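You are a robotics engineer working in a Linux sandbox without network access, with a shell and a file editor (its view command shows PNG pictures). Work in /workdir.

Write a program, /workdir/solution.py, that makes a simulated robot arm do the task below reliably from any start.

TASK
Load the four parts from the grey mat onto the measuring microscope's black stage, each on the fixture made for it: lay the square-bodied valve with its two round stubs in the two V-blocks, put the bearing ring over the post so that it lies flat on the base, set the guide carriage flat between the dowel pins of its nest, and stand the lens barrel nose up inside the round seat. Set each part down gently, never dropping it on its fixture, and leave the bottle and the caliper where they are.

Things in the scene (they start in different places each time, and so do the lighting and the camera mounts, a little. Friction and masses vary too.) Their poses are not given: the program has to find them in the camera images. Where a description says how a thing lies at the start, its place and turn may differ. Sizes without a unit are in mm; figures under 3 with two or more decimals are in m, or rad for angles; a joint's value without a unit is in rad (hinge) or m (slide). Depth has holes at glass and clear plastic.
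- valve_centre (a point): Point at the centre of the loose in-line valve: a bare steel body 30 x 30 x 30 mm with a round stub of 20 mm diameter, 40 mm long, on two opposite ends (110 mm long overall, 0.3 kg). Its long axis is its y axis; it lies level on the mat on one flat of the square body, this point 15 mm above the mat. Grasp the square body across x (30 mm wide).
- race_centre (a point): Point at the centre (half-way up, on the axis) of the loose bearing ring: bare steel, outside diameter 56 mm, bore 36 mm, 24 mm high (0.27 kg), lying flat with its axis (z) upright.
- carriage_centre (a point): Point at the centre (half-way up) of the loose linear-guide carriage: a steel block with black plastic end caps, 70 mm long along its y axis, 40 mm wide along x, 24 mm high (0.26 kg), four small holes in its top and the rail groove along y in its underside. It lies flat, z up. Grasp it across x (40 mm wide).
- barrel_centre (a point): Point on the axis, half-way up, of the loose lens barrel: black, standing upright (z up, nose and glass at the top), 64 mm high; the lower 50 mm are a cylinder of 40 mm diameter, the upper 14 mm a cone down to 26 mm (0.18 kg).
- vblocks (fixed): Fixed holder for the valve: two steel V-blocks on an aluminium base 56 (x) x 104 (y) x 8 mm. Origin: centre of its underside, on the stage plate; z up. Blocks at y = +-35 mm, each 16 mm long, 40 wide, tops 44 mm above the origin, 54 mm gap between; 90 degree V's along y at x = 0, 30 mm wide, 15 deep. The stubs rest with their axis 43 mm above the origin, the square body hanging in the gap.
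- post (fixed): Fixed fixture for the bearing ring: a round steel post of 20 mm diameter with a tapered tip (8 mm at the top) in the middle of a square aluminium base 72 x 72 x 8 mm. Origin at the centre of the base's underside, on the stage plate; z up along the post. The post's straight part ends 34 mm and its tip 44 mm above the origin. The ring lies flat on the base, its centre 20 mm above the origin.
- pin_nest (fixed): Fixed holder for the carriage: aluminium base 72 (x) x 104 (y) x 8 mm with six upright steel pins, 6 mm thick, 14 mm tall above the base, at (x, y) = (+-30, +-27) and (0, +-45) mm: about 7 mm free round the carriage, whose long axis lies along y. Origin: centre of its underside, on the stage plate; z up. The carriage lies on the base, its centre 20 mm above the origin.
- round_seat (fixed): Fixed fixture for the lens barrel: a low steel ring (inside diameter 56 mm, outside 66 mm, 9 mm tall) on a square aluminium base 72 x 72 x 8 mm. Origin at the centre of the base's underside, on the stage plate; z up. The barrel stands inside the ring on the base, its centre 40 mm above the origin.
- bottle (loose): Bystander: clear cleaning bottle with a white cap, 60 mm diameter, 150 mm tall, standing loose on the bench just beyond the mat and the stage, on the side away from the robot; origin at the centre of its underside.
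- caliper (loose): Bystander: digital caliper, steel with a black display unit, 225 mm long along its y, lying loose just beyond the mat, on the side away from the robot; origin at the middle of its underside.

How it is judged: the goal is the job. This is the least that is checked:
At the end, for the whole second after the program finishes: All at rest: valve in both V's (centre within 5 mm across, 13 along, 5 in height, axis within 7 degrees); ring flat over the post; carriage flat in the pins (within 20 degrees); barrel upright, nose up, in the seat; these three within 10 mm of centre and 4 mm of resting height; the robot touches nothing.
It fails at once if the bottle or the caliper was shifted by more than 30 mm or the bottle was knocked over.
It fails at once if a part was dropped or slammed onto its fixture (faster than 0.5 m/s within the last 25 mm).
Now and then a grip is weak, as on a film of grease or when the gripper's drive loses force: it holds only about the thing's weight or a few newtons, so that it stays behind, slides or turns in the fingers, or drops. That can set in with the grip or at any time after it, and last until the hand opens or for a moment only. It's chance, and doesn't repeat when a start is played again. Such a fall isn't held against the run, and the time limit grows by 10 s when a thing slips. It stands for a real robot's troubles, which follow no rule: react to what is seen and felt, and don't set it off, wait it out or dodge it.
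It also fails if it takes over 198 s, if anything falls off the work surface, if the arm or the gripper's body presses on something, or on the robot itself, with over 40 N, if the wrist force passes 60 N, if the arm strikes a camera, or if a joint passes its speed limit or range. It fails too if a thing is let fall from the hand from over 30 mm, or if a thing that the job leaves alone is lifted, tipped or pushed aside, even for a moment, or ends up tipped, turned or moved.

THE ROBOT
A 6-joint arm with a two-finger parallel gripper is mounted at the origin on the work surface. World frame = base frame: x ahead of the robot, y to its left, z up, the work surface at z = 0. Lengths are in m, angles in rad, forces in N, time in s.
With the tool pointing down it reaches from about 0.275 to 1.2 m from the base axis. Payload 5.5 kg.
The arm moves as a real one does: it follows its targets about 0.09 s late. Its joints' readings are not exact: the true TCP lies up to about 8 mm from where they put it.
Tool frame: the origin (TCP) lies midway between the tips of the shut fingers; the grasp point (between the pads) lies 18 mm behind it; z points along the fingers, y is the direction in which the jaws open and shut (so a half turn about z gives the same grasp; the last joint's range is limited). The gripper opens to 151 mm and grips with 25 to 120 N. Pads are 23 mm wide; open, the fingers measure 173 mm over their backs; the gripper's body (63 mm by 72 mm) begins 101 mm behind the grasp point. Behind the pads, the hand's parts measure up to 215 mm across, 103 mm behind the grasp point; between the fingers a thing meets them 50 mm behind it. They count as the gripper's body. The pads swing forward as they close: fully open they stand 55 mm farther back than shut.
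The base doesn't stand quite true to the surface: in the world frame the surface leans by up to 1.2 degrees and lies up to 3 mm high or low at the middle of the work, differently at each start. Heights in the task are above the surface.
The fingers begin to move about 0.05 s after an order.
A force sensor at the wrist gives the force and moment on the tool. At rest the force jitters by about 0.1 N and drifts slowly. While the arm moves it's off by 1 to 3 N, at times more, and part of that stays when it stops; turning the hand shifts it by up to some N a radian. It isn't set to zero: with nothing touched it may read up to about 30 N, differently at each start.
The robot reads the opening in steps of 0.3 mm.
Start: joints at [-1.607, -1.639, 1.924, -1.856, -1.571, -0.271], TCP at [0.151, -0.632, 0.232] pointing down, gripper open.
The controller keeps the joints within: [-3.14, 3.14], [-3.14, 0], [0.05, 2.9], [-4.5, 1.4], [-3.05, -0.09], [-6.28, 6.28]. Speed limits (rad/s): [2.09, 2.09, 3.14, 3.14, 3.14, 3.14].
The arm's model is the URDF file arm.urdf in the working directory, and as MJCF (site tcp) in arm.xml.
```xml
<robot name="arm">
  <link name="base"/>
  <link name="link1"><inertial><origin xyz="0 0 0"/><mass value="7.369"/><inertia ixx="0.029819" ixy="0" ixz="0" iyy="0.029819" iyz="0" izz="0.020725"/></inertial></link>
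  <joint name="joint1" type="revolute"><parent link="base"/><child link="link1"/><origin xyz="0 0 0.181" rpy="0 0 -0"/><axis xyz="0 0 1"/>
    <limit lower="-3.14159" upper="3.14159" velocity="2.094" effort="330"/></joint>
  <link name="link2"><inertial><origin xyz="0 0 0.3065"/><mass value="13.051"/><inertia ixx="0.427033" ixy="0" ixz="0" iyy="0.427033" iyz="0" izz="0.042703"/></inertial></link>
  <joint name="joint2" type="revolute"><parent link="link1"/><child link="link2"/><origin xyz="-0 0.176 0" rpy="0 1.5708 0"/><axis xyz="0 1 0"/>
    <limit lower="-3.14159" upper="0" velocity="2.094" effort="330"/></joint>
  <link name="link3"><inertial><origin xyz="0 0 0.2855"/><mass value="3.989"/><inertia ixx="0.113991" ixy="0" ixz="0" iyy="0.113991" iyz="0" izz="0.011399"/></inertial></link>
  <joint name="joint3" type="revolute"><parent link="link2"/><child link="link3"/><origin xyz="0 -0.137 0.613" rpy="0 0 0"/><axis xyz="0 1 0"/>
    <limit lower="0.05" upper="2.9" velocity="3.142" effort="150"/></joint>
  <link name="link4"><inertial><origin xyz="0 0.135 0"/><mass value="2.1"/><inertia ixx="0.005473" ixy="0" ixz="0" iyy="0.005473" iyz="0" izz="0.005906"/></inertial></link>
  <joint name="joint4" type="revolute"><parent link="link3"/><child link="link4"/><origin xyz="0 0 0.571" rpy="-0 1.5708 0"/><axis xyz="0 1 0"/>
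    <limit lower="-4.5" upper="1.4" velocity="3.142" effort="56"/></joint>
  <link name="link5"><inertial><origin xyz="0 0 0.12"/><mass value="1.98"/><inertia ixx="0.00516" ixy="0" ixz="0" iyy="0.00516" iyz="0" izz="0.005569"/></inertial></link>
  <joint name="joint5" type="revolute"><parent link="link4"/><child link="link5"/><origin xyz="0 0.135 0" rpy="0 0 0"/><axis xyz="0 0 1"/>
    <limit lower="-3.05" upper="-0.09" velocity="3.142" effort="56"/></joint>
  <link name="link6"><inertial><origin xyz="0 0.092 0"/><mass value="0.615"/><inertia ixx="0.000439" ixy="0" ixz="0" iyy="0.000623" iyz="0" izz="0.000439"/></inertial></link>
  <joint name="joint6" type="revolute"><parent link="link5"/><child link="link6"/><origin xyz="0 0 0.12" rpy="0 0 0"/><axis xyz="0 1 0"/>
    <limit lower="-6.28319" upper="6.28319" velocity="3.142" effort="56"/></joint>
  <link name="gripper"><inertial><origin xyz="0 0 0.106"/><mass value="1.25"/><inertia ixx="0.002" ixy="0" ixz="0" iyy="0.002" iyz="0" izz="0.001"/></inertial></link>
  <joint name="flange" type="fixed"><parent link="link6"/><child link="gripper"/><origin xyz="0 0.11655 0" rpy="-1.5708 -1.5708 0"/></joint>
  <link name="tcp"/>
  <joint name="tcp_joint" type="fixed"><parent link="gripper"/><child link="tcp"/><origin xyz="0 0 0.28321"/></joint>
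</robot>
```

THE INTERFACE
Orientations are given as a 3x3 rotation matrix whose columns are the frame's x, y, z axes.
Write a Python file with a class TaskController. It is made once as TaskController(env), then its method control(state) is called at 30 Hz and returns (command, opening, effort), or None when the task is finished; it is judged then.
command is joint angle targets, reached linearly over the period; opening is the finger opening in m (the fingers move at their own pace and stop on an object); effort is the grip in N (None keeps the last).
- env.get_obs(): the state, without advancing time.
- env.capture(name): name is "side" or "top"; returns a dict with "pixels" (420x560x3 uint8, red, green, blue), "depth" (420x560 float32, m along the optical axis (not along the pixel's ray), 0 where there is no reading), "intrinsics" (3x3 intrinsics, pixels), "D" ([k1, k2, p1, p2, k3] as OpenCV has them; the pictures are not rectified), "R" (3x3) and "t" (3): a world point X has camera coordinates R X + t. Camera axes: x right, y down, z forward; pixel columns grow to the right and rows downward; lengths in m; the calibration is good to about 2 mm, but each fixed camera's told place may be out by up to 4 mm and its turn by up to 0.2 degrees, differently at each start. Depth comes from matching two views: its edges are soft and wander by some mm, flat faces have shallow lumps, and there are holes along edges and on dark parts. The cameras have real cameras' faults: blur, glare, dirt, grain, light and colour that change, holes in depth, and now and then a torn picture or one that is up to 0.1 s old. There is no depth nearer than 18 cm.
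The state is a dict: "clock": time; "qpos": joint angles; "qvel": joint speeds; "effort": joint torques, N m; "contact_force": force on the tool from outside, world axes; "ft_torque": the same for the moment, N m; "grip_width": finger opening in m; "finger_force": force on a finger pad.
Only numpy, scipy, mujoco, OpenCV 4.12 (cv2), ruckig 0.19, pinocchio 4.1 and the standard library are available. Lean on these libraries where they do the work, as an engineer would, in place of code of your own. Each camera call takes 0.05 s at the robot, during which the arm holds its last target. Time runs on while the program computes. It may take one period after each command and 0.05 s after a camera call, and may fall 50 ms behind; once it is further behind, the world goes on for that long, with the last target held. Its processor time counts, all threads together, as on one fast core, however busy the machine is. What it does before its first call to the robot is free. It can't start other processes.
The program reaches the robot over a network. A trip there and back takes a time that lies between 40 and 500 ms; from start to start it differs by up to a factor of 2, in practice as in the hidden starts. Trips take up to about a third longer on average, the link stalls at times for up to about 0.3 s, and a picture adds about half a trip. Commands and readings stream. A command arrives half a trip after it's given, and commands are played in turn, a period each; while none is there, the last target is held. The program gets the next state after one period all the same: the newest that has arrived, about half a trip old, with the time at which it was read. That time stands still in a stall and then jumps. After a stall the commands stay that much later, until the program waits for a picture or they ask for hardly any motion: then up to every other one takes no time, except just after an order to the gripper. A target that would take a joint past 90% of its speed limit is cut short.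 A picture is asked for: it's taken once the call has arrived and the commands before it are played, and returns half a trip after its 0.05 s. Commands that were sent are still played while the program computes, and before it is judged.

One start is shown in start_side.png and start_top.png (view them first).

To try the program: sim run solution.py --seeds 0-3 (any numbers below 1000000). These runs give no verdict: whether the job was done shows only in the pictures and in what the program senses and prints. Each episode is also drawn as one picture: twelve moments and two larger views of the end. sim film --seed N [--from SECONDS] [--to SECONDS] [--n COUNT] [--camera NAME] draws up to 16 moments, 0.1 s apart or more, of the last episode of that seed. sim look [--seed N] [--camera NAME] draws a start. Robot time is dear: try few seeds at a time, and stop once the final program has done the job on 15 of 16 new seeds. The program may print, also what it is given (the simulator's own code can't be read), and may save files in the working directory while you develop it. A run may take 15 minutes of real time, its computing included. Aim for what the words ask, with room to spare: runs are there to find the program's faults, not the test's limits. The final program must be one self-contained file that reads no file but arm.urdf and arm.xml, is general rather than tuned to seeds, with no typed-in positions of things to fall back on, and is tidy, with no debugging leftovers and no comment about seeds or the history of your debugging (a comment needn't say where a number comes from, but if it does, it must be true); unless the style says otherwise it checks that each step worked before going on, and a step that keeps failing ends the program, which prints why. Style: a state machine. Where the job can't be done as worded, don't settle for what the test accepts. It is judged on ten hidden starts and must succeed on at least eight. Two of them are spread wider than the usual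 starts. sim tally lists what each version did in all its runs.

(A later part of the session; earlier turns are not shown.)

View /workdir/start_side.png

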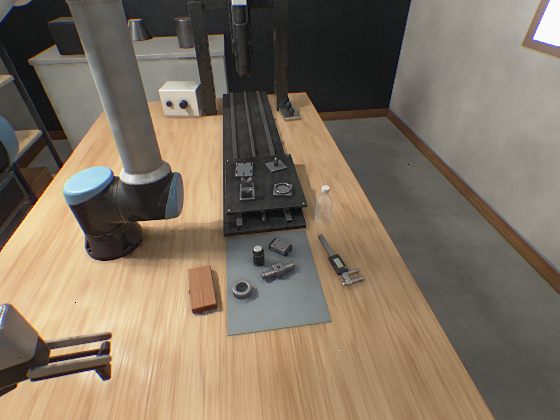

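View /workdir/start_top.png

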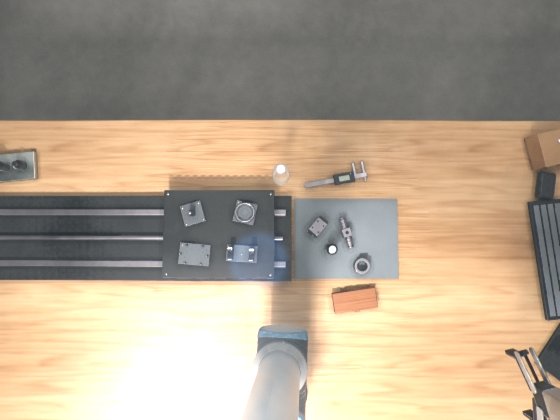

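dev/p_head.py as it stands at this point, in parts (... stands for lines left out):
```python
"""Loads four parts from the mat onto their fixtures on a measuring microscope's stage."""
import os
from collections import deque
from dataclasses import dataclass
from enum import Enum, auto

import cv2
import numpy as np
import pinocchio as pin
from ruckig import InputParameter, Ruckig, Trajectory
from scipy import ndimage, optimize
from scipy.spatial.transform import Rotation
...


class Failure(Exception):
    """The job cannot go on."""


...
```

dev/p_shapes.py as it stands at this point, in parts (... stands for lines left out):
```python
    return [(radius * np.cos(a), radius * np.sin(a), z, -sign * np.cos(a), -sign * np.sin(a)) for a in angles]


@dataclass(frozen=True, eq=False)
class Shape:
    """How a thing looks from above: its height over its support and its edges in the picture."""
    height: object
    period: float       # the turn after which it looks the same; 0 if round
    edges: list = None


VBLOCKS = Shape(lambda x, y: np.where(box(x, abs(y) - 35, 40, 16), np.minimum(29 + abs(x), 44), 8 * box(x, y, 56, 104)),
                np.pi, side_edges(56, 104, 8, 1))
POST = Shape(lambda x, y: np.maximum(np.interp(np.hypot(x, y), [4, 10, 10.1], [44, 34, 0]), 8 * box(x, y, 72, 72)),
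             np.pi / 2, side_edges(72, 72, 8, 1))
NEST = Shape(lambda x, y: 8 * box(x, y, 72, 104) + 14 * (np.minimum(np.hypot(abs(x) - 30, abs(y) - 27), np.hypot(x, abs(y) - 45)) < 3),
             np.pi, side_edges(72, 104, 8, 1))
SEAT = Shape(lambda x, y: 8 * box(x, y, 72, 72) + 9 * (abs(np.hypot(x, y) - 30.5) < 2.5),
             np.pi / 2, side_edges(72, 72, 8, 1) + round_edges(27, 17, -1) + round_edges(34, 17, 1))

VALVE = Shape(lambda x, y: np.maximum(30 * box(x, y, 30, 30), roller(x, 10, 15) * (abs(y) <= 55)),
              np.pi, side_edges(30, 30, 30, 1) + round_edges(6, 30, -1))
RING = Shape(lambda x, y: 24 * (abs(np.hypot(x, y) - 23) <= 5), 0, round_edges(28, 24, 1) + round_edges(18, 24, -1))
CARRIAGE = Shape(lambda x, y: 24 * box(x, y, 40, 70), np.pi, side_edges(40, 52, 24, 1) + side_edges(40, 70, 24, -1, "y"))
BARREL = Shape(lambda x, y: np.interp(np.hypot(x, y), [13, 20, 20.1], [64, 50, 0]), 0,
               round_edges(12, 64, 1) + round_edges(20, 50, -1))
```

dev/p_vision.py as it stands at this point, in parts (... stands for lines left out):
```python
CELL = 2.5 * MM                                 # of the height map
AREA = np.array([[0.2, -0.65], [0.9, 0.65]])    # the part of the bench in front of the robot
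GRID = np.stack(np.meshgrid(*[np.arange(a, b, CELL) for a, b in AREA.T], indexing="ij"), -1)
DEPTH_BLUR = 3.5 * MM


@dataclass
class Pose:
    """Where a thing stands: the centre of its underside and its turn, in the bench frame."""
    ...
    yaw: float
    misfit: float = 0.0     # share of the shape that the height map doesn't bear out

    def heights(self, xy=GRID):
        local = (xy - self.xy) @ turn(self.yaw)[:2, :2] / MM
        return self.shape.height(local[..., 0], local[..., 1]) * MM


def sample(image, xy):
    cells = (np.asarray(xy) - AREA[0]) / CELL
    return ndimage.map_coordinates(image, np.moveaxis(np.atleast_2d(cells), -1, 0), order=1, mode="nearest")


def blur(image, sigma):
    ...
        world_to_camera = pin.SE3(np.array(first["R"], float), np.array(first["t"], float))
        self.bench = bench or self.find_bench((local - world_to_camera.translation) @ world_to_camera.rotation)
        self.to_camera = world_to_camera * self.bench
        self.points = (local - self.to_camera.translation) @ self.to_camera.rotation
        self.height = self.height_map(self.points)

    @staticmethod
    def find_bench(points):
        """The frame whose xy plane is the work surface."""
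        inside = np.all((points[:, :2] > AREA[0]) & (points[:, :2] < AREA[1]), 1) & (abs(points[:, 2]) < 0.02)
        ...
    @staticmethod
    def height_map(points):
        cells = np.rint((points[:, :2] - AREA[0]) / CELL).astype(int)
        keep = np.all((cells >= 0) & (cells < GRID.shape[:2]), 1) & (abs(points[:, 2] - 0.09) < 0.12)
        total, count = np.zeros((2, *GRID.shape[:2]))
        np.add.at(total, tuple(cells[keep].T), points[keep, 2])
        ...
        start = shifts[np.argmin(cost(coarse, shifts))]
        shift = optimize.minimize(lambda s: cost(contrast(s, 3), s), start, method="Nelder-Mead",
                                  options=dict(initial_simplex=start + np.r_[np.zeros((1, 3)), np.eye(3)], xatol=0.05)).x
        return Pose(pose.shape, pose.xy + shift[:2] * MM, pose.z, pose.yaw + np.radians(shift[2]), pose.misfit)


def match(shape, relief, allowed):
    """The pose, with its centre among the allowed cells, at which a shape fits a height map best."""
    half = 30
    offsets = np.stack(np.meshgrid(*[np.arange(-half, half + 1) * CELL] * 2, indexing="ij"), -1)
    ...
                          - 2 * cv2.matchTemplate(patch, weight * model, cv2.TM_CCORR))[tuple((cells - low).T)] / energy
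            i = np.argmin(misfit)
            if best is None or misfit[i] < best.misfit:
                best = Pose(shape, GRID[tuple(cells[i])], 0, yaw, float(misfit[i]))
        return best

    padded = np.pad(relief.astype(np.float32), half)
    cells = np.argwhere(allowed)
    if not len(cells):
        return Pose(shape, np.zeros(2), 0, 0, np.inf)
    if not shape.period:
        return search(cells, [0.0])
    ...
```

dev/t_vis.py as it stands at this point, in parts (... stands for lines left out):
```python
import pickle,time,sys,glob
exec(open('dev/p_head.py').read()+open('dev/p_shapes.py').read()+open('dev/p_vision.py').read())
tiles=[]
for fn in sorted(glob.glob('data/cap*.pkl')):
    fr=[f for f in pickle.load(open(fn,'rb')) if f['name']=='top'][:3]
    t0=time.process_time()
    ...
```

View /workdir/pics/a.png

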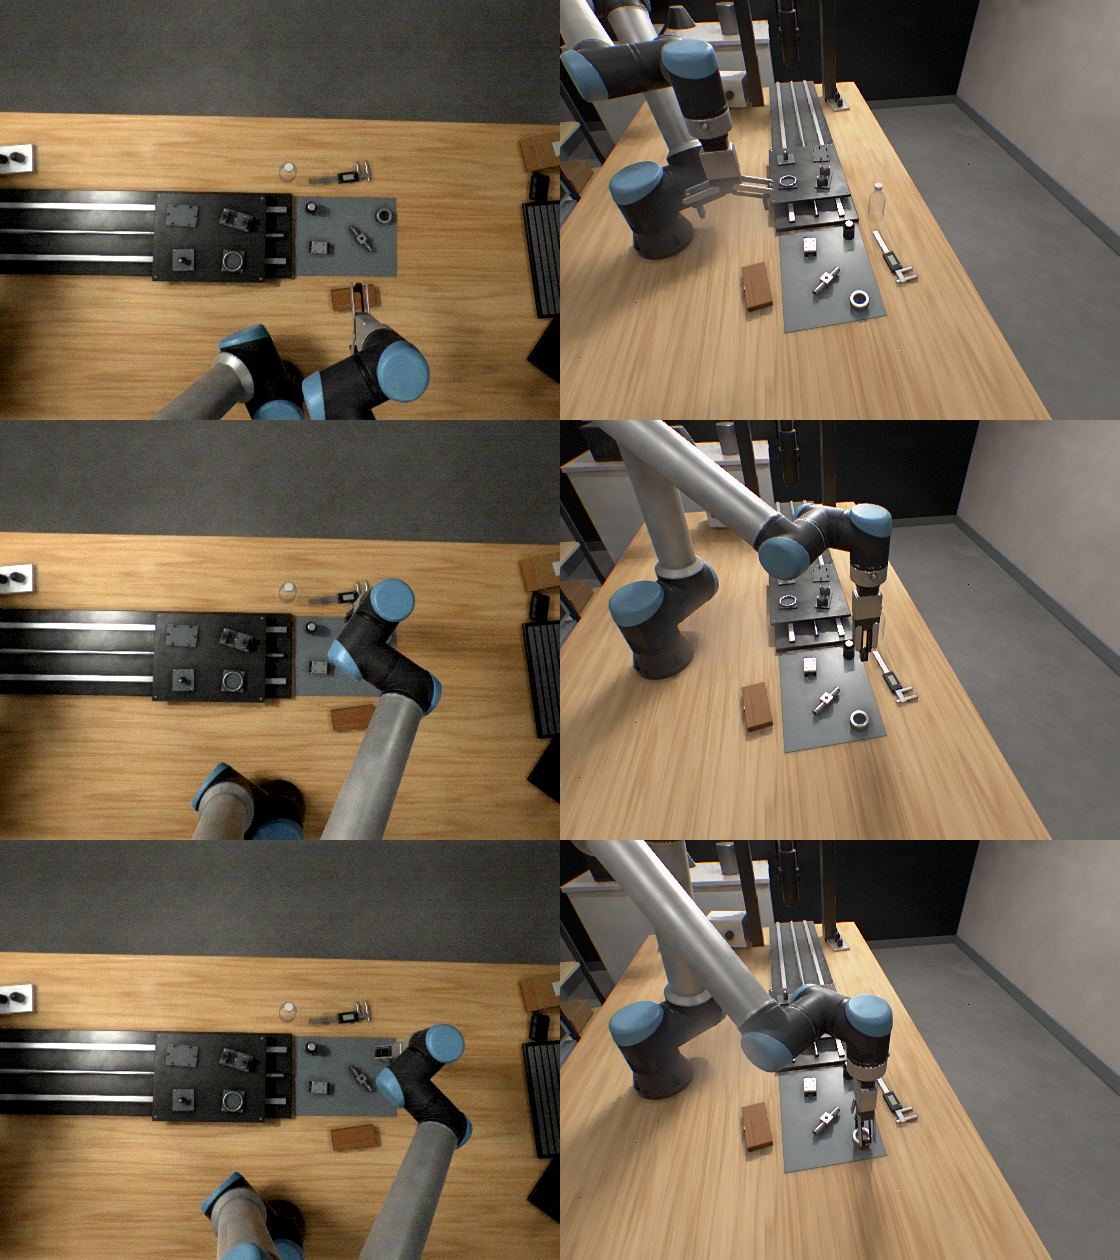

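```bash
cd /workdir; cat > dev/p_head.py <<'E'
"""Loads four parts from the mat onto their fixtures on a measuring microscope's stage.

The top camera finds things: by shape in a height map, then exactly by their edges in the colour
picture. Camera and arm disagree by more than the fixtures' play, so the offset between them is
learnt as the job goes: by touching the mat, by feeling which finger meets a part first, and by
looking at where a part was left. Parts are lowered by feel, and every step is followed by a check.

Places are in the bench frame, whose xy plane is the work surface. Units are m, rad, N and s,
except for the dimensions of shapes and of the hand, which are in mm.
"""
from collections import Counter, deque
from dataclasses import dataclass, replace
from enum import Enum, auto

import cv2
import numpy as np
import pinocchio as pin
from ruckig import InputParameter, Ruckig, Synchronization, Trajectory
from scipy import ndimage, optimize
from scipy.spatial.transform import Rotation

cv2.setNumThreads(1)
MM = 1e-3
DT = 1 / 30


class Failure(Exception):
    """The job cannot go on."""


class PartLost(Exception):
    """The part has left the fingers."""


def turn(yaw, pitch=0.0):
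    return pin.rpy.rpyToMatrix(float(pitch), 0.0, float(yaw))


def heading(yaw):
    return np.array([np.cos(yaw), np.sin(yaw), 0.0])


def wrap(angle, period=2 * np.pi):
    return (angle + period / 2) % period - period / 2

E
python3 - <<'E'
s=open('/workdir/dev/p_shapes.py').read()
i=s.index('@dataclass')
s=s[:i]+'''@dataclass(frozen=True, eq=False)
class Shape:
    """A thing in one way of resting. A part is gripped across x; one that has to be righted has
    the side that is to come up toward +y."""
    name: str
    size: tuple
    height: object          # of its top over its underside, as a function of x and y
    period: float           # the turn after which it looks the same; 0 if it is round
    edges: list = None


VBLOCKS = Shape("V-blocks", (56, 104, 44),
                lambda x, y: np.where(box(x, abs(y) - 35, 40, 16), np.minimum(29 + abs(x), 44), 8 * box(x, y, 56, 104)),
                np.pi, side_edges(56, 104, 8, 1))
POST = Shape("post", (72, 72, 44),
             lambda x, y: np.maximum(np.interp(np.hypot(x, y), [4, 10], [44, 34], right=0), 8 * box(x, y, 72, 72)),
             np.pi / 2, side_edges(72, 72, 8, 1))
NEST = Shape("pin nest", (72, 104, 22),
             lambda x, y: 8 * box(x, y, 72, 104) + 14 * ((np.hypot(abs(x) - 30, abs(y) - 27) < 3) | (np.hypot(x, abs(y) - 45) < 3)),
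             np.pi, side_edges(72, 104, 8, 1))
SEAT = Shape("round seat", (72, 72, 17), lambda x, y: 8 * box(x, y, 72, 72) + 9 * (abs(np.hypot(x, y) - 30.5) < 2.5),
             np.pi / 2, side_edges(72, 72, 8, 1) + round_edges(27, 17, -1) + round_edges(34, 17, 1))

VALVE = Shape("level", (30, 110, 30), lambda x, y: np.maximum(30 * box(x, y, 30, 30), roller(x, 10, 15) * (abs(y) <= 55)),
              np.pi, side_edges(30, 30, 30, 1) + round_edges(6, 30, -1))
RING = Shape("flat", (56, 56, 24), lambda x, y: 24 * (abs(np.hypot(x, y) - 23) <= 5),
             0, round_edges(28, 24, 1) + round_edges(18, 24, -1))
RING_ON_EDGE = Shape("on edge", (56, 24, 56), lambda x, y: roller(x, 28, 28) * (abs(y) <= 12), np.pi)
CARRIAGE = Shape("flat", (40, 70, 24), lambda x, y: 24 * box(x, y, 40, 70),
                 np.pi, side_edges(40, 52, 24, 1) + side_edges(40, 70, 24, -1, "y"))
CARRIAGE_ON_SIDE = Shape("on its side", (70, 24, 40), lambda x, y: 40 * box(x, y, 70, 24), np.pi)
CARRIAGE_ON_END = Shape("on end", (40, 24, 70), lambda x, y: 70 * box(x, y, 40, 24), np.pi)
CARRIAGE_INVERTED = Shape("upside down", (70, 40, 24), lambda x, y: box(x, y, 70, 40) * (24 - 10 * (abs(y) < 8)), np.pi)
BARREL = Shape("upright", (40, 40, 64), lambda x, y: np.interp(np.hypot(x, y), [13, 20], [64, 50], right=0),
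               0, round_edges(12, 64, 1) + round_edges(20, 50, -1))
BARREL_LYING = Shape("on its side", (40, 64, 40), lambda x, y: roller(x, barrel_radius(y), 20), 2 * np.pi)


@dataclass(frozen=True, eq=False)
class Part:
    name: str
    shape: Shape            # as it is loaded
    fallen: tuple           # other ways in which it can come to rest
    fixture: Shape
    seat: float             # height of its underside over the fixture's origin when loaded
    rim: float              # how much higher the fixture can stop it if it is off centre
    play: tuple             # how far off centre it can lie in the fixture, along x and y
    tips: float             # height of the fingertips over its underside when it is gripped
    slide: float            # how far it can slide down the fingers and still be held


# In the order of loading: the fixture that forgives most comes first.
PARTS = (Part("ring", RING, (RING_ON_EDGE,), POST, 8 * MM, 36 * MM, (9 * MM, 9 * MM), 4 * MM, 18 * MM),
         Part("valve", VALVE, (), VBLOCKS, 28 * MM, 11 * MM, (4 * MM, 12 * MM), 4 * MM, 22 * MM),
         Part("barrel", BARREL, (BARREL_LYING,), SEAT, 8 * MM, 9 * MM, (9 * MM, 9 * MM), 15 * MM, 33 * MM),
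         Part("carriage", CARRIAGE, (CARRIAGE_ON_SIDE, CARRIAGE_ON_END, CARRIAGE_INVERTED), NEST,
              8 * MM, 14 * MM, (8 * MM, 8 * MM), 4 * MM, 18 * MM))

'''
open('/workdir/dev/p_shapes.py','w').write(s)

s=open('/workdir/dev/p_vision.py').read()
s=s.replace('''DEPTH_BLUR = 3.5 * MM
''','''DEPTH_BLUR = 3.5 * MM
CEILING = 0.17                                  # whatever is higher there is the arm itself
GOOD_FIT, POOR_FIT = 0.22, 0.7
''')
s=s.replace('''    def heights(self, xy=GRID):
        local = (xy - self.xy) @ turn(self.yaw)[:2, :2] / MM
        return self.shape.height(local[..., 0], local[..., 1]) * MM


def sample(image, xy):
    cells = (np.asarray(xy) - AREA[0]) / CELL
    return ndimage.map_coordinates(image, np.moveaxis(np.atleast_2d(cells), -1, 0), order=1, mode="nearest")
''','''    @property
    def centre(self):
        return np.r_[self.xy, self.z + self.shape.size[2] * MM / 2]

    def heights(self, xy=GRID):
        local = (xy - self.xy) @ turn(self.yaw)[:2, :2] / MM
        return self.shape.height(local[..., 0], local[..., 1]) * MM

    def tops(self):
        """Height map of this thing alone."""
        heights = self.heights()
        return (heights > 0) * (heights + self.z)

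    def extent(self):
        """The cells that it raises in a height map, with depth's soft edges and its shadow."""
        return grow(self.heights() > 0, (9 + self.shape.size[2] / 5) * MM) > 0


def cell_of(xy):
    cells = np.clip(np.rint((xy - AREA[0]) / CELL).astype(int), 0, np.array(GRID.shape[:2]) - 1)
    return cells[..., 0], cells[..., 1]


def distance_to(xy):
    return np.linalg.norm(GRID - xy, axis=-1)


def grow(image, radius):
    size = 2 * int(round(radius / CELL)) + 1
    return cv2.dilate(image.astype(np.float32), cv2.getStructuringElement(cv2.MORPH_ELLIPSE, (size, size)))


def largest_patch(mask):
    labels, count = ndimage.label(mask)
    return labels == 1 + np.argmax(np.bincount(labels.ravel())[1:]) if count else mask
''')
s=s.replace('''        self.points = (local - self.to_camera.translation) @ self.to_camera.rotation
''','''        points = (local - self.to_camera.translation) @ self.to_camera.rotation
        arm = np.zeros(count.shape, bool)
        arm[rows, cols] = points[:, 2] > CEILING
        self.points = points[~ndimage.binary_dilation(arm, iterations=5)[rows, cols]]
''')
s=s.replace("& (abs(points[:, 2] - 0.09) < 0.12)","& (points[:, 2] > -0.02)")
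s=s.replace("return Pose(pose.shape, pose.xy + shift[:2] * MM, pose.z, pose.yaw + np.radians(shift[2]), pose.misfit)",
 "return replace(pose, xy=pose.xy + shift[:2] * MM, yaw=pose.yaw + np.radians(shift[2]) * bool(pose.shape.period))")
s=s.replace('''def match(shape, relief, allowed):
    """The pose, with its centre among the allowed cells, at which a shape fits a height map best."""''','''def match(shape, height, support, allowed):
    """The pose on a level support, centred on an allowed cell, that fits a height map best."""''')
s=s.replace("GRID[tuple(cells[i])], 0, yaw","GRID[tuple(cells[i])], support, yaw")
s=s.replace("np.pad(relief.astype(np.float32), half)","np.pad(np.maximum(height - support, 0).astype(np.float32), half)")
s=s.replace("Pose(shape, np.zeros(2), 0, 0, np.inf)","Pose(shape, np.zeros(2), support, 0, np.inf)")
s+='''
class Scene:
    """The fixtures, the parts, and the heights of everything that stays where it is."""

    def __init__(self, view):
        height = view.height
        stage = ndimage.binary_fill_holes(largest_patch(ndimage.binary_opening(height > 40 * MM, iterations=4)))
        plate = ndimage.binary_erosion(stage, iterations=4)
        if plate.sum() * CELL ** 2 < 0.04:
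            raise Failure("the stage is not in view")
        stage_z = float(np.percentile(height[plate], 40))
        self.fixtures = self.find([VBLOCKS, POST, NEST, SEAT], view, height * plate, stage_z, plate)

        off_stage = grow(stage, 20 * MM) == 0
        found = self.find([BARREL, VALVE, RING, CARRIAGE], view, height, 0.0, off_stage & (blur(height, 12 * MM) > 7 * MM))
        extents = np.any([pose.extent() for pose in found.values()], 0)
        self.mat_z = float(np.median(height[(grow(extents, 20 * MM) > 0) & ~extents]))
        self.mat_xy = np.mean([pose.xy for pose in found.values()], 0)
        self.poses = {part: replace(found[part.shape], z=self.mat_z) for part in PARTS}
        self.loaded, self.askew = set(), set()
        self.background = np.where(extents, self.mat_z, height)

        ground = np.where(self.background > self.mat_z + 6 * MM, self.background, self.mat_z)
        ground[plate] = stage_z
        self.ground = np.max([ground, self.bottle(view), *[pose.tops() for pose in self.fixtures.values()]], 0)

    @staticmethod
    def find(shapes, view, height, support, allowed):
        poses = {}
        for shape in shapes:
            pose = match(shape, height, support, allowed)
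            if pose.misfit > 2 * GOOD_FIT:
                raise Failure(f"nothing of {shape.size} mm is in view")
            poses[shape] = view.refine(pose)
            allowed = allowed & ~pose.extent()
        return poses

    @staticmethod
    def bottle(view):
        """Height map of the clear bottle, of which depth shows only the cap."""
        caps = np.zeros(GRID.shape[:2])
        points = view.points[view.points[:, 2] > 135 * MM]
        caps[cell_of(points[np.all((points[:, :2] > AREA[0]) & (points[:, :2] < AREA[1]), 1), :2])] = 155 * MM
        return grow(caps, 22 * MM)

    def terrain(self, without=None):
        """Height map of all that the hand has to keep clear of."""
        return np.max([self.ground, *[pose.tops() for part, pose in self.poses.items() if part is not without]], 0)

    def seat(self, part):
        fixture = self.fixtures[part.fixture]
        return Pose(part.shape, fixture.xy, fixture.z + part.seat, fixture.yaw)

    def free_spots(self, without, room):
        """Places on the mat with room around them, nearest to its middle first."""
        space = ndimage.distance_transform_edt(self.terrain(without) < self.mat_z + 3 * MM) * CELL
        score = np.minimum(space, room) - 0.15 * distance_to(self.mat_xy)
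        for _ in range(4):
            spot = GRID[np.unravel_index(np.argmax(score), score.shape)]
            score[distance_to(spot) < 40 * MM] = -np.inf
            yield spot

    def update(self, view):
        """Finds every part again: where it was last known to be, or else wherever something new stands."""
        new = ndimage.binary_opening(view.height - self.background > 6 * MM)
        missing = []
        for part, last in self.poses.items():
            pose = match(last.shape, view.height * new, last.z, distance_to(last.xy) < 14 * MM)
            if last.shape is part.shape and pose.misfit < GOOD_FIT and self.accept(part, pose, view):
                new &= ~pose.extent()
            else:
                missing.append(part)
        while missing:
            patch = largest_patch(ndimage.binary_opening(new, iterations=2))
            pose, part = min(((pose, part) for part in missing for pose in self.explanations(part, view, new, patch)),
                             key=lambda pair: pair[0].misfit, default=(None, None))
            if pose is None or pose.misfit > POOR_FIT:
                raise Failure(f"the {missing[0].name} is not in view")
            self.accept(part, pose, view)
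            new &= ~pose.extent()
            missing.remove(part)

    def explanations(self, part, view, new, patch):
        """Poses of a part that might make a patch: on the level below it, or propped up by something."""
        if not patch.any():
            return
        level, top = np.median(self.ground[patch]), np.percentile(view.height[patch], 85)
        allowed = ndimage.binary_fill_holes(grow(patch, 10 * MM))
        for shape in (part.shape, *part.fallen):
            yield match(shape, view.height * new, level, allowed)
            propped = top - shape.size[2] * MM
            if level + 3 * MM < propped < grow(self.ground, 10 * MM)[patch].max() + 3 * MM:
                pose = match(shape, view.height * new, propped, allowed)
                yield replace(pose, misfit=pose.misfit + 0.1)

    def accept(self, part, pose, view):
        """Records a part's pose and how it rests. Returns whether it rests level."""
        model = blur(pose.heights(), DEPTH_BLUR)
        core = model > 0.75 * model.max()
        rise = float(np.mean((view.height - pose.z - model)[core]))
        pose = view.refine(pose)
        seat = self.seat(part)
        off = abs((pose.xy - seat.xy) @ turn(seat.yaw)[:2, :2]) / part.play
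        level = pose.misfit < GOOD_FIT and abs(rise) < 4 * MM
        if part.shape.period:
            centred = off.max() < 1 and abs(wrap(pose.yaw - seat.yaw, np.pi)) < np.radians(6 if part.shape is VALVE else 18)
        else:
            centred = np.linalg.norm(off) < 1
        loaded = level and centred and pose.shape is part.shape and abs(pose.z + rise - seat.z) < 4 * MM
        level = loaded or level and np.ptp(np.r_[self.ground[pose.heights() > 0], pose.z]) < 4 * MM
        (self.loaded.add if loaded else self.loaded.discard)(part)
        (self.askew.discard if level else self.askew.add)(part)
        self.poses[part] = pose if level else replace(pose, z=pose.z + max(rise, 0))
        return level

'''
open('/workdir/dev/p_vision.py','w').write(s)
E
cat > dev/p_arm.py <<'E'

# ---------------------------------------------------------------- arm and hand
# A hand pose is (x, y, z, yaw, pitch) of the TCP. In the hand frame, turn(yaw, pitch), the jaws
# move along x and z points up the fingers.

HAND_TO_TOOL = np.array([[0.0, 1, 0], [1, 0, 0], [0, 0, -1]])
JOINT_RANGE = np.array([[-3.14, -3.14, 0.05, -4.5, -3.05, -6.28], [3.14, 0, 2.9, 1.4, -0.09, 6.28]])
MID_YAW = -np.pi / 2        # the last joint is near the middle of its range
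FINGER_LINK = 80 * MM
PAD_WIDTH = 23 * MM


def pad_retreat(opening):
    """How far behind the TCP the fingertips stand."""
    return FINGER_LINK - np.sqrt(FINGER_LINK ** 2 - (opening / 2) ** 2)


def box_points(low, high, step=4):
    """Points on the faces of a box given in mm."""
    axes = [np.linspace(a, b, int((b - a) / step) + 2) for a, b in zip(low, high)]
    points = np.stack(np.meshgrid(*axes), -1).reshape(-1, 3)
    return points[np.any((points == low) | (points == high), 1)] * MM


def hand_points(opening, closed=None):
    """The hand's outline in the hand frame, with the space that the pads sweep in closing."""
    inner, outer = (opening if closed is None else closed) / 2 / MM, opening / 2 / MM
    tip = pad_retreat(inner * 2 * MM) / MM
    finger = np.r_[box_points((inner, -12, tip), (outer + 11, 12, tip + 36)),
                   box_points((outer, -17, tip + 34), (outer + 22, 17, tip + 55), 7),
                   box_points((0, -20, tip + 55), (outer + 36, 20, 125), 10)]
    return np.r_[finger, finger * [-1, 1, 1],
                 box_points((-45, -38, 119), (45, 38, 220), 15), box_points((-55, -55, 220), (55, 55, 460), 25)]


def lowest_height(terrain, points, pose):
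    """The TCP height at which points of the hand frame come down on a height map."""
    points = points @ turn(*pose[3:]).T
    return float(np.max(terrain[cell_of(points[:, :2] + pose[:2])] - points[:, 2]))


class Arm:
    """Kinematics, and the joint targets, for poses as the joints' readings give them."""

    def __init__(self):
        self.model = pin.buildModelFromUrdf("arm.urdf")
        self.data = self.model.createData()
        self.tcp = self.model.getFrameId("tcp")
        self.bench = self.pose = self.joints = None

    def start(self, bench, joints):
        self.bench, self.joints = bench, np.array(joints)
        frame = self.frame(self.joints)
        self.pose = np.r_[frame.translation, np.arctan2(frame.rotation[1, 1], frame.rotation[0, 1]), 0.0]

    def frame(self, joints):
        pin.framesForwardKinematics(self.model, self.data, np.asarray(joints))
        return self.bench.actInv(self.data.oMf[self.tcp])

    def jacobian(self, joints):
        """Motion of the TCP, in its own frame, per motion of the joints."""
        return pin.computeFrameJacobian(self.model, self.data, joints, self.tcp)

    def solve(self, pose, seed=None):
        """Joint angles for a pose, or None if it is out of reach."""
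        if seed is None:
            swing = np.arctan2(pose[1], pose[0]) - np.arctan2(self.pose[1], self.pose[0])
            seed = self.joints + [swing, 0, 0, 0, 0, swing - pose[3] + self.pose[3]]
        goal = pin.SE3(turn(*pose[3:]) @ HAND_TO_TOOL, np.array(pose[:3]))
        joints = seed.copy()
        for _ in range(40):
            error = pin.log(self.frame(joints).actInv(goal)).vector
            if abs(error).max() < 1e-6:
                return joints if np.all((joints > JOINT_RANGE[0] + 0.05) & (joints < JOINT_RANGE[1] - 0.05)) else None
            step = np.linalg.solve(self.jacobian(joints), error)
            joints += step / max(1, abs(step).max() / 0.3)
        return None

    def reaches(self, pose):
        """Whether a pose can be taken with the wrist well away from the arm's base."""
        wrist = pose[:3] + turn(*pose[3:])[:, 2] * 0.4
        return np.hypot(*wrist[:2]) > 0.3 and self.solve(pose) is not None

    def aim(self, pose):
        joints = self.solve(pose, self.joints)
        if joints is None:
            raise Failure(f"the arm cannot reach {np.round(pose, 3)}")
        self.pose, self.joints = np.array(pose), joints

    def line(self, goal, speed):
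        """Sets the targets along a smooth straight move, one per period."""
        request = InputParameter(5)
        request.current_position, request.target_position = list(self.pose), list(goal)
        request.max_velocity = [speed] * 3 + [1.4, 0.8]
        request.max_acceleration = [3 * speed] * 3 + [4.0, 2.0]
        request.max_jerk = [25 * speed] * 3 + [30.0, 15.0]
        request.synchronization = Synchronization.Phase
        trajectory = Trajectory(5)
        Ruckig(5).calculate(request, trajectory)
        time = 0.0
        while time < trajectory.duration:
            before = self.joints
            self.aim(trajectory.at_time(min(time + DT, trajectory.duration))[0])
            excess = np.max(abs(self.joints - before) / self.model.velocityLimit) / (0.7 * DT)
            time += DT / max(excess, 1)
            if excess > 1:
                self.aim(trajectory.at_time(min(time, trajectory.duration))[0])
            yield

    def nearest_turn(self, pose):
        """The same grasp, turned by half turns to lie near the hand's yaw and within the last joint's range."""
        halves = np.round((self.pose[3] - pose[3]) / np.pi)
        beyond = pose[3] + halves * np.pi - MID_YAW
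        if abs(beyond) > np.pi:
            halves -= np.sign(beyond)
        return np.r_[pose[:3], pose[3] + halves * np.pi, pose[4] * (-1) ** halves]


class Calibration:
    """Kalman filter for the offset from the TCP by the joints' readings to the TCP as the camera sees it.

    Its state is the joints' zero errors and a small shift and turn of the camera's frame."""

    def __init__(self, arm, origin):
        self.arm, self.origin = arm, np.r_[origin, 0]
        self.mean = np.zeros(12)
        self.covariance = np.diag(np.square([0.004] * 6 + [3.5 * MM] * 3 + [0.002] * 3))

    def sensitivity(self, pose):
        joints = self.arm.solve(pose)
        if joints is None:
            raise Failure(f"the arm cannot reach {np.round(pose, 3)}")
        by_joints = self.arm.frame(joints).rotation @ self.arm.jacobian(joints)[:3]
        return np.c_[by_joints, np.eye(3), -pin.skew(pose[:3] - self.origin)]

    def offset(self, pose):
        return self.sensitivity(pose) @ self.mean

    def command(self, pose):
        """The pose to ask of the arm for the hand to take this one."""
        return pose - np.r_[self.offset(pose), 0, 0]

    def actual(self, pose):
        return pose + np.r_[self.offset(pose), 0, 0]

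    def doubt(self, pose, direction):
        row = direction @ self.sensitivity(pose)
        return float(np.sqrt(row @ self.covariance @ row))

    def learn(self, pose, direction, offset, noise):
        """Takes in a measure of the offset along a direction, unless it is too far out to be believed."""
        row = direction @ self.sensitivity(pose)
        surprise, variance = offset - row @ self.mean, row @ self.covariance @ row + noise ** 2
        if surprise ** 2 < 16 * variance:
            gain = self.covariance @ row / variance
            self.mean = self.mean + gain * surprise
            self.covariance = self.covariance - np.outer(gain, row @ self.covariance)

E
cat > dev/p_ctrl.py <<'E'

# ---------------------------------------------------------------- the job

UP = np.array([0.0, 0.0, 1.0])
LOOKOUT = np.array([0.30, -0.2, 0.2])   # the arm is drawn back, out of the top camera's way
FREE_SPEED, CARRY_SPEED, NEAR_SPEED = 0.45, 0.3, 0.18
GRIP_FORCE = 30.0
SQUEEZE = 8 * MM        # the fingers are sent this far into a part, so they close on nothing else if it drops
PINCH_SPEED = 30 * MM
TOUCH_FORCE, TOUCH_MOMENT = 3.0, 0.04
# The arm is a spring of 12 to 30 N/mm and its readings come late. Keeping the target no more than
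# a set lead below the last reading bounds the force of a contact, whatever the delay.
SEARCH_LEAD, TOUCH_LEAD = 2.4 * MM, 1.1 * MM
KNOWN = 2.2 * MM        # doubt along the pads that is small enough to take a part
MAX_TRIES = 6


class State(Enum):
    SURVEY = auto()     # find the stage, the fixtures and the parts
    PROBE = auto()      # touch the mat to learn the hand's height
    CHOOSE = auto()     # settle on the next part and grasp
    FEEL = auto()       # pinch a part only to learn the hand's offset
    GRASP = auto()
    LOAD = auto()       # carry the part to its fixture and lower it
    PUT_BACK = auto()   # set the part on the mat, righting it if it had fallen over
    RELEASE = auto()
    INSPECT = auto()    # draw back and find all parts again
    DONE = auto()


@dataclass
class Grasp:
    part: Part
    pose: np.ndarray            # of the hand
    width: float
    opening: float
    room: float = 0.0           # by which the hand clears other things
    tilt: float = 0.0           # the change of pitch that rights the part
    held: np.ndarray = None     # the part's centre in the hand frame
    size: np.ndarray = None     # of the part as it will be set down


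class TaskController:
    """The state machine. A state is a generator that yields once a period and returns the next state."""

    def __init__(self, env):
        self.env = env
        self.arm = Arm()
        self.scene = self.calibration = self.grasp = self.reading = self.left_at = None
        self.opening = 151 * MM
        self.holding = False
        self.tries = Counter()
        self.steps = self.run()

    def control(self, state):
        self.reading = state
        try:
            next(self.steps)
        except StopIteration:
            return None
        return self.arm.joints, self.opening, GRIP_FORCE

    def run(self):
        states = {State.SURVEY: self.survey, State.PROBE: self.probe, State.CHOOSE: self.choose, State.FEEL: self.feel,
                  State.GRASP: self.take, State.LOAD: self.load, State.PUT_BACK: self.put_back,
                  State.RELEASE: self.release, State.INSPECT: self.inspect}
        state = State.SURVEY
        while state is not State.DONE:
            try:
                state = yield from states[state]()
            except PartLost:
                self.say(f"the {self.grasp.part.name} slipped from the fingers in {state.name}")
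                self.holding = False
                state = State.INSPECT
            except Failure as failure:
                self.say(f"stopped in {state.name}: {failure}")
                return
        self.say("all four parts are on their fixtures")

    def say(self, text):
        print(f"[{self.reading['clock']:5.1f} s] {text}")

    def count_try(self, what):
        self.tries[what] += 1
        if self.tries[what] > MAX_TRIES:
            raise Failure(f"{what} did not work in {MAX_TRIES} tries")

    # ---- states

    def survey(self):
        view, self.scene = self.look(None, Scene)
        self.arm.start(view.bench, self.reading["qpos"])
        self.calibration = Calibration(self.arm, self.scene.mat_xy)
        start, square = self.arm.joints, self.arm.solve(self.arm.pose)
        for share in np.linspace(0.1, 1, 10):
            self.arm.joints = start + share * (square - start)
            yield
        return State.PROBE

    def probe(self):
        spot = next(self.scene.free_spots(None, 50 * MM))
        pose = np.r_[spot, self.scene.mat_z + 14 * MM, self.arm.pose[3], 0]
        terrain, points = grow(self.scene.terrain(), 12 * MM), hand_points(0)
        pose = min((pose + [0, 0, 0, yaw, 0] for yaw in np.radians([0, 45, 90, 135])),
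                   key=lambda p: lowest_height(terrain, points, p))
        self.opening = 0.0
        yield from self.travel(self.arm.nearest_turn(pose))
        height = yield from self.lower(np.inf, self.scene.mat_z - 16 * MM)
        if height is None:
            raise Failure("the fingers did not meet the mat where the camera sees it")
        self.calibration.learn(self.arm.pose, UP, self.scene.mat_z - height, 0.5 * MM)
        yield from self.move(self.arm.pose + [0, 0, 20 * MM, 0, 0], NEAR_SPEED)
        return State.CHOOSE

    def choose(self):
        waiting = [part for part in PARTS if part not in self.scene.loaded]
        if not waiting:
            return State.DONE
        yield
        options = {part: self.grasps(part) for part in waiting}
        for room in np.array([7.5, 5, 2.5, 0]) * MM:
            for part in waiting:
                clear = [grasp for grasp in options[part] if grasp.room >= room]
                known = [grasp for grasp in clear if grasp.tilt or self.doubt_along_pads(grasp) < KNOWN]
                if known:
                    self.grasp = max(known, key=self.merit)
                    return State.GRASP
                if clear and self.tries["feeling for the hand's offset"] < 2:
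                    self.grasp = max(sum(options.values(), []), key=self.lesson)
                    return State.FEEL
        if not any(options.values()):
            raise Failure(f"there is no room for the fingers at the {waiting[0].name}")
        self.grasp = max(sum(options.values(), []), key=self.lesson)
        return State.FEEL

    def feel(self):
        self.count_try("feeling for the hand's offset")
        grasp = self.grasp
        gripped = yield from self.pinch()
        self.opening = grasp.opening
        yield from self.await_fingers()
        if not gripped:
            return State.INSPECT
        pose = self.scene.poses[grasp.part]
        across = heading(grasp.pose[3])[:2]
        pose.xy = pose.xy + across * (across @ (self.calibration.actual(self.arm.pose)[:2] - pose.xy))
        return State.CHOOSE

    def take(self):
        grasp, pose = self.grasp, self.scene.poses[self.grasp.part]
        self.count_try(f"taking the {grasp.part.name}")
        if not (yield from self.pinch()):
            self.say(f"the grip on the {grasp.part.name} is not sound")
            self.opening = grasp.opening
            yield from self.await_fingers()
            return State.INSPECT
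        hand = self.calibration.actual(self.arm.pose)
        grasp.held = (pose.centre - hand[:3]) @ turn(*hand[3:]) * [0, 1, 1]
        grasp.size = np.array(pose.shape.size)[[0, 2, 1] if grasp.tilt else [0, 1, 2]] * MM
        self.holding = True
        return State.PUT_BACK if grasp.tilt or grasp.part in self.scene.askew else State.LOAD

    def load(self):
        grasp, part = self.grasp, self.grasp.part
        seat = self.scene.seat(part)
        yaws = [seat.yaw] if part.shape.period else self.arm.pose[3] + np.radians([0, 30, -30, 60, -60, 90])
        pose = self.roomiest([self.arm.nearest_turn(np.r_[seat.centre, yaw, 0]) for yaw in yaws])
        early = yield from self.set_down(pose, part.rim + part.slide)
        if early is None or early > min(part.rim - 2.5 * MM, 8 * MM):
            self.say(f"the {part.name} did not come to rest at the depth of its seat")
            return State.PUT_BACK
        self.scene.poses[part] = seat
        if abs(early) < 2 * MM and part.shape is not VALVE:
            self.left_at = self.arm.pose, self.arm.pose[:3] + turn(*self.arm.pose[3:]) @ grasp.held
        return State.RELEASE

    def put_back(self):
        grasp, part = self.grasp, self.grasp.part
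        height, pitch = self.scene.mat_z + grasp.size[2] / 2, self.arm.pose[4] + grasp.tilt
        yaws = self.arm.pose[3] + np.radians([0, 45, -45, 90, -90, 135, -135, 180, -180])
        pose = self.roomiest([np.r_[spot, height, yaw, pitch] for spot in self.scene.free_spots(part, 85 * MM)
                              for yaw in yaws if abs(yaw - MID_YAW) < 1.2 * np.pi])
        if (yield from self.set_down(pose, 10 * MM if grasp.tilt else part.slide + 10 * MM)) is None:
            raise Failure(f"the {part.name} did not meet the mat")
        centre = pose[:3] + turn(*pose[3:]) @ grasp.held
        self.scene.poses[part] = Pose(part.shape, centre[:2], self.scene.mat_z, pose[3])
        return State.RELEASE

    def release(self):
        self.holding = False
        self.opening = self.reading["grip_width"] + 16 * MM
        yield from self.await_fingers()
        return State.INSPECT

    def inspect(self):
        part = self.grasp.part
        yield from self.travel(self.arm.nearest_turn(np.r_[LOOKOUT, np.pi / 2, 0]))
        self.look(self.arm.bench, self.scene.update)
        pose = self.scene.poses[part]
        if part in self.scene.loaded:
            off = np.linalg.norm(pose.xy - self.scene.seat(part).xy)
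            self.say(f"the {part.name} is on the {part.fixture.name}, {off / MM:.1f} mm off centre")
            if self.left_at:
                hand, centre = self.left_at
                for axis, noise in zip(turn(hand[3]).T, (0.8 * MM, 1.5 * MM)):
                    self.calibration.learn(hand, axis, axis @ (pose.centre - centre), noise)
        else:
            self.say(f"the {part.name} lies {pose.shape.name}{' but askew' * (part in self.scene.askew)} "
                     f"at {np.round(pose.centre, 3)}")
        self.left_at = None
        return State.CHOOSE

    # ---- planning

    def grasps(self, part):
        """The grasps of a part that the arm can reach and that clear everything else."""
        pose = self.scene.poses[part]
        size = np.array(pose.shape.size) * MM
        terrain = self.scene.terrain(without=part)
        grown = [(room, grow(terrain, room)) for room in np.array([12.5, 10, 7.5, 5, 2.5, 0]) * MM]
        yaws = pose.yaw + (np.radians(np.arange(0, 180, 15)) if not pose.shape.period else np.zeros(1))
        pitches = [0.0] if pose.shape is part.shape else np.radians([-45, -35, -25])
        result = []
        for yaw in yaws:
            for pitch in pitches:
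                tip = np.array([0, 0, part.tips])
                if pitch:
                    # The fingertips' corners stay clear of the support both before and after righting.
                    tip = np.array([0, 0, size[2] / 2]) - 14 * MM * turn(0, pitch)[:, 2]
                    tip[1:] = np.maximum(tip[1:], 6 * MM + PAD_WIDTH / 2 * abs(turn(0, pitch)[1:, 1]) - [size[1] / 2, 0])
                tcp = np.r_[pose.xy, pose.z] + turn(yaw) @ tip - pad_retreat(size[0]) * turn(yaw, pitch)[:, 2]
                hand = self.arm.nearest_turn(np.r_[tcp, yaw, pitch])
                if not self.arm.reaches(hand):
                    continue
                doubt = self.calibration.doubt(hand, heading(yaw))
                opening = size[0] + 2 * ((11 if part in self.scene.askew else 6) * MM + 2.2 * doubt)
                points = hand_points(opening, size[0])
                spare = 2 * max(self.calibration.doubt(hand, heading(yaw + np.pi / 2)), doubt) - 3 * MM
                for raised in np.array([0, 4, 8, 12]) * MM:
                    room = next((room for room, heights in grown
                                 if lowest_height(heights, points, hand) < hand[2] + raised - 2 * MM), None)
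                    if room is not None:
                        room = max(room - max(spare, 0) - raised, 0)
                        result.append(Grasp(part, hand + [0, 0, raised, 0, 0], size[0], opening, room,
                                            -np.sign(hand[4]) * np.pi / 2))
                        break
        return result

    def doubt_along_pads(self, grasp):
        return self.calibration.doubt(grasp.pose, heading(grasp.pose[3] + np.pi / 2))

    def merit(self, grasp):
        """Room counts most, then being sure of where the part will sit along the pads."""
        return min(grasp.room, 10 * MM) - 2 * self.doubt_along_pads(grasp) - 0.3 * MM * abs(grasp.pose[3] - self.arm.pose[3])

    def lesson(self, grasp):
        """How much a pinch would teach. A round part may be missed while the hand's place is in doubt."""
        risk = 0 if grasp.part.shape.period else 2 * self.doubt_along_pads(grasp)
        return self.calibration.doubt(grasp.pose, heading(grasp.pose[3])) + 0.5 * min(grasp.room, 5 * MM) - risk

    def roomiest(self, targets):
        """Of some (x, y, z of the held part's centre, yaw, pitch), the hand pose that has the most room."""
        poses = [np.r_[target[:3] - turn(*target[3:]) @ self.grasp.held, target[3:]] for target in targets]
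        terrain, points = self.scene.terrain(without=self.grasp.part), hand_points(self.grasp.width + 16 * MM)
        for room in np.array([12.5, 7.5, 2.5, 0]) * MM:
            heights = grow(terrain, room)
            for pose in poses:
                if lowest_height(heights, points, pose) < pose[2] - MM and self.arm.reaches(pose):
                    return pose
        raise Failure(f"there is no room to set the {self.grasp.part.name} down")

    # ---- actions

    def look(self, bench, interpret):
        """Takes pictures until they can be made sense of."""
        for remaining in (2, 1, 0):
            view = View([self.env.capture("top") for _ in range(3)], bench)
            try:
                return view, interpret(view)
            except Failure:
                if not remaining:
                    raise

    def tick(self):
        """Lets one period pass, watching the grip."""
        yield
        if self.holding and self.reading["grip_width"] < self.opening + MM:
            raise PartLost

    def move(self, goal, speed):
        for _ in self.arm.line(goal, speed):
            yield from self.tick()

    def travel(self, goal, opening=None):
        """Takes the hand up, across and down to a pose, high enough for it and its load to clear all things."""
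        start = self.calibration.actual(self.arm.pose)
        grasp = self.grasp if self.holding else None
        terrain = grow(self.scene.terrain(without=grasp and grasp.part), 15 * MM)
        points = hand_points(max(self.opening, opening or 0) + SQUEEZE, 0)
        if grasp:
            half = np.array(self.scene.poses[grasp.part].shape.size) / 2
            load = box_points(-half - [0, 0, grasp.part.slide / MM], half) @ turn(0, grasp.pose[4])
            points = np.r_[points, load + grasp.held]
        cruise = 8 * MM + max(lowest_height(terrain, points, pose) for pose in np.linspace(start, goal, 40))
        if start[2] < cruise:
            yield from self.move(self.arm.pose + [0, 0, cruise - start[2], 0, 0], CARRY_SPEED)
        if opening is not None:
            self.opening = opening
        above = np.r_[goal[:2], max(goal[2], cruise), goal[3:]]
        yield from self.move(self.calibration.command(above), CARRY_SPEED if grasp else FREE_SPEED)
        if not grasp and goal[2] < cruise:
            yield from self.await_fingers()
        yield from self.move(self.calibration.command(goal), NEAR_SPEED)

    def until(self, condition, timeout):
        """Waits for a condition. Returns whether it came about."""
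        for _ in range(int(timeout / DT)):
            if condition():
                return True
            yield from self.tick()
        return False

    def await_fingers(self):
        if not (yield from self.until(lambda: abs(self.reading["grip_width"] - self.opening) < 2 * MM, 3)):
            raise Failure("the fingers are blocked")

    def sensed_place(self):
        return self.arm.frame(self.reading["qpos"]).translation

    def settle(self):
        """Waits for the arm to stand at its target. Returns the wrist's force and moment there."""
        if not (yield from self.until(lambda: np.linalg.norm(self.sensed_place() - self.arm.pose[:3]) < 0.8 * MM
                                      and np.abs(self.reading["qvel"]).max() < 0.015, 3)):
            raise Failure("the arm does not reach its target")
        wrenches = []
        for _ in range(5):
            yield from self.tick()
            wrenches.append([self.reading["contact_force"], self.reading["ft_torque"]])
        return np.median(wrenches, 0)

    def pinch(self):
        """Closes the fingers slowly on a part. Returns whether they grip it soundly.

        The finger that touches first, and the opening at which it does, tell how far off the hand is."""
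        grasp, pose = self.grasp, self.scene.poses[self.grasp.part]
        exact = grasp.part not in self.scene.askew and pose.shape is grasp.part.shape
        yield from self.travel(grasp.pose, grasp.opening)
        _, rest = yield from self.settle()
        across = heading(grasp.pose[3])
        widths, touch = deque([self.reading["grip_width"]], 2), None
        narrowest = grasp.width - SQUEEZE * (1 if exact else 2)
        for _ in range(int(((self.opening - narrowest) / PINCH_SPEED + 1.5) / DT)):
            self.opening = max(self.opening - PINCH_SPEED * DT, narrowest)
            yield
            if self.reading["grip_width"] != widths[-1]:
                widths.append(self.reading["grip_width"])
            push = np.cross(self.reading["ft_torque"] - rest, -UP) @ across
            if touch is None and abs(push) > TOUCH_MOMENT:
                touch = np.sign(push) * max(np.mean(widths) - grasp.width, 0) / 2, abs(widths[0] - widths[-1]) / 4
            if self.reading["finger_force"] > 0.7 * GRIP_FORCE:
                break
        width = self.reading["grip_width"]
        if self.reading["finger_force"] <= 0.7 * GRIP_FORCE or exact and abs(width - grasp.width) > 4 * MM:
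            return False
        if exact:
            aside, blur_of_touch = touch or (0.0, 0.0)
            self.calibration.learn(self.arm.pose, across, across @ (pose.centre - self.arm.pose[:3]) - aside,
                                   0.9 * MM + blur_of_touch)
        else:
            self.opening, grasp.width = width - SQUEEZE, width
        return True

    def set_down(self, pose, search):
        """Lowers the held part by feel from a height above a pose. Returns how far above the pose it stopped."""
        yield from self.travel(pose + [0, 0, search + 2 * MM, 0, 0])
        expected = self.calibration.command(pose)[2]
        height = yield from self.lower(expected, expected - 10 * MM)
        return None if height is None else height - expected

    def lower(self, expected, limit):
        """Goes down until a contact stops the hand. Returns the height of it, or None if there is none.

        A part that is stopped early is pressed lightly and allowed to give way sideways, so that a
        slope guides it in and one that has turned in the fingers comes level."""
        rest, _ = yield from self.settle()
        sag = self.sensed_place() - self.arm.pose[:3]
        progress = np.inf, 0.0
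        while True:
            place, clock = self.sensed_place() - sag, self.reading["clock"]
            touching = (self.reading["contact_force"] - rest)[2] > TOUCH_FORCE
            if not touching or place[2] < progress[0] - 0.3 * MM:
                progress = place[2], clock
            if touching and (place[2] < expected + 1.5 * MM or clock > progress[1] + 1.0):
                self.arm.aim(np.r_[place, self.arm.pose[3:]])
                return place[2]
            if place[2] < limit:
                return None
            lead = TOUCH_LEAD if touching else np.clip(place[2] - expected - MM, TOUCH_LEAD, SEARCH_LEAD)
            target = self.arm.pose.copy()
            target[2] = max(target[2] - lead / 0.3 * DT, place[2] - lead)
            if touching:
                target[:2] = place[:2]
            self.arm.aim(target)
            yield from self.tick()
E
cat > dev/hooks.py <<'E'

import pickle, os
_Base=TaskController
class TaskController(_Base):
    def __init__(s,env):
        s.log=[]; s.frames=[]; s.tag=''
        class Env:
            def capture(_,n):
                f=env.capture(n); s.frames.append((s.reading['clock'],n,dict(f))); return f
        super().__init__(Env())
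        for n in ('survey','probe','choose','feel','take','load','put_back','release','inspect'):
            def mk(f,n):
                def g():
                    s.tag=n
                    return (yield from f())
                return g
            setattr(s,n,mk(getattr(s,n),n))
        L=Calibration.learn
        def learn(c,pose,d,o,n):
            print('    %.1f learn'%s.reading['clock'],s.tag,np.round(d,2),'meas %.1f pred %.1f sd %.1f n %.1f'%(o/MM,d@c.offset(pose)/MM,c.doubt(pose,d)/MM,n/MM)); L(c,pose,d,o,n)
        Calibration.learn=learn
    def set_down(s,pose,search):
        r=yield from super().set_down(pose,search)
        print('    %.1f set_down early'%s.reading['clock'],None if r is None else round(r/MM,1),'held',(s.grasp.held/MM).round(1),'room',round(s.grasp.room/MM,1)); return r
    def control(s,st):
        try: r=super().control(st)
        except Exception:
            import traceback; traceback.print_exc(); r=None
        if r is None:
            name='/workdir/data/run_%05d.pkl'%(int(abs(s.frames[0][2]['t'][1])*1e7)%100000)
            pickle.dump((s.log,s.frames),open(name,'wb')); print(name)
        else: s.log.append(dict(st,tag=s.tag,p=s.arm.pose.copy(),w=s.opening,m=s.sensed_place().copy(),hold=s.holding,part=s.grasp and s.grasp.part.name))
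        return r
E
cat > dev/build.sh <<'E'
cd /workdir; cat dev/p_head.py dev/p_shapes.py dev/p_vision.py dev/p_arm.py dev/p_ctrl.py > solution.py; cat solution.py dev/hooks.py > dev/dbg.py
E
sh dev/build.sh
cat > dev/t_plan.py <<'E'
import pickle,time,sys,glob
sys.path.insert(0,'.')
from solution import *
for fn in sorted(glob.glob('data/cap*.pkl')):
    fr=[f for f in pickle.load(open(fn,'rb')) if f['name']=='top'][:3]
    class E:
        i=0
        def capture(s,n): s.i+=1; return fr[s.i%3]
    c=TaskController(E()); c.reading=dict(clock=0,qpos=np.array([-1.607, -1.639, 1.924, -1.856, -1.571, -0.271]))
    t=time.process_time(); list(c.survey()); t1=time.process_time()
    list(c.choose()); t2=time.process_time()
    print(fn,'mat',c.scene.mat_z,t1-t,t2-t1,c.grasp.part.name,c.grasp.room,c.grasp.opening,[round(p.misfit,2) for p in c.scene.poses.values()], next(c.scene.free_spots(None,.05)))
    print({p.name:[round(g.room/MM) for g in c.grasps(p)] for p in PARTS})
    t=time.process_time(); c.look(c.arm.bench,c.scene.update); print(time.process_time()-t,c.scene.askew and [p.name for p in c.scene.askew],[round(p.misfit,2) for p in c.scene.poses.values()])
E
OMP_NUM_THREADS=1 python3 dev/t_plan.py
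```

```text
data/cap0.pkl mat 0.0027083242312073708 0.991547138 0.171125843 carriage 0.005890414473634619 0.07314108815800385 [0.12, 0.05, 0.07, 0.05] [ 0.5275 -0.2875]
{'ring': [3, 5, 5, 5, 5, 6, 6, 5, 5, 5, 3, 3], 'valve': [0], 'barrel': [6, 6, 5, 5, 5, 6, 6, 6, 5, 5, 5, 6], 'carriage': [6]}
0.5107864609999999 set() [0.09, 0.03, 0.05, 0.03]
data/cap1.pkl mat 0.0026813973672688007 0.9131092060000001 0.161215114 valve 0.0057095344424852165 0.06353902422653253 [0.11, 0.05, 0.1, 0.05] [ 0.5    -0.2125]
{'ring': [6, 6, 5, 5, 5, 6, 6, 6, 5, 3, 0, 1], 'valve': [6], 'barrel': [5, 5, 5, 5, 6, 6, 5, 5, 5, 5, 6, 6], 'carriage': [6]}
0.3177126940000008 set() [0.06, 0.04, 0.07, 0.03]
data/cap2.pkl mat 0.002078917808830738 0.6511938239999999 0.10591607100000022 carriage 0.005501383829850696 0.07399695557432848 [0.1, 0.07, 0.03, 0.06] [ 0.475 -0.22 ]
{'ring': [6, 6, 6, 5, 3, 1, 0, 0, 1, 5, 6, 6], 'valve': [5], 'barrel': [6, 6, 5, 5, 5, 6, 6, 6, 5, 5, 5, 6], 'carriage': [6]}
0.32338970999999983 set() [0.07, 0.03, 0.02, 0.04]
data/cap3.pkl mat 0.0023805880919098854 0.6625457700000004 0.10641947999999957 valve 0.005334065634082413 0.06436505560501869 [0.17, 0.05, 0.09, 0.03] [ 0.565 -0.195]
{'ring': [5, 5, 5, 5, 6, 6, 5, 5, 5, 5, 6, 6], 'valve': [5], 'barrel': [6, 6, 5, 5, 5, 6, 6, 6, 5, 5, 5, 6], 'carriage': [6]}
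0.32711205399999965 set() [0.11, 0.05, 0.07, 0.03]
data/cap4.pkl mat 0.002337218029424548 1.066086564 0.17254684200000003 carriage 0.005746745870747552 0.0730690878183122 [0.2, 0.06, 0.02, 0.02] [ 0.505 -0.23 ]
{'ring': [6, 6, 5, 5, 6, 6, 6, 6, 5, 5, 6, 6], 'valve': [5], 'barrel': [6, 6, 5, 5, 5, 3, 3, 1, 3, 5, 5, 6], 'carriage': [6]}
0.4377275150000006 set() [0.13, 0.05, 0.02, 0.03]
data/cap5.pkl mat 0.002658209763467312 0.9870886900000002 0.17085314700000076 valve 0.00593358721687517 0.06304610812287463 [0.2, 0.06, 0.05, 0.05] [ 0.515 -0.24 ]
{'ring': [5, 5, 5, 5, 3, 3, 5, 3, 5, 5, 6, 6], 'valve': [6], 'barrel': [6, 5, 5, 5, 6, 6, 6, 5, 5, 5, 6, 6], 'carriage': [3]}
0.3962455940000016 set() [0.09, 0.03, 0.04, 0.02]
```

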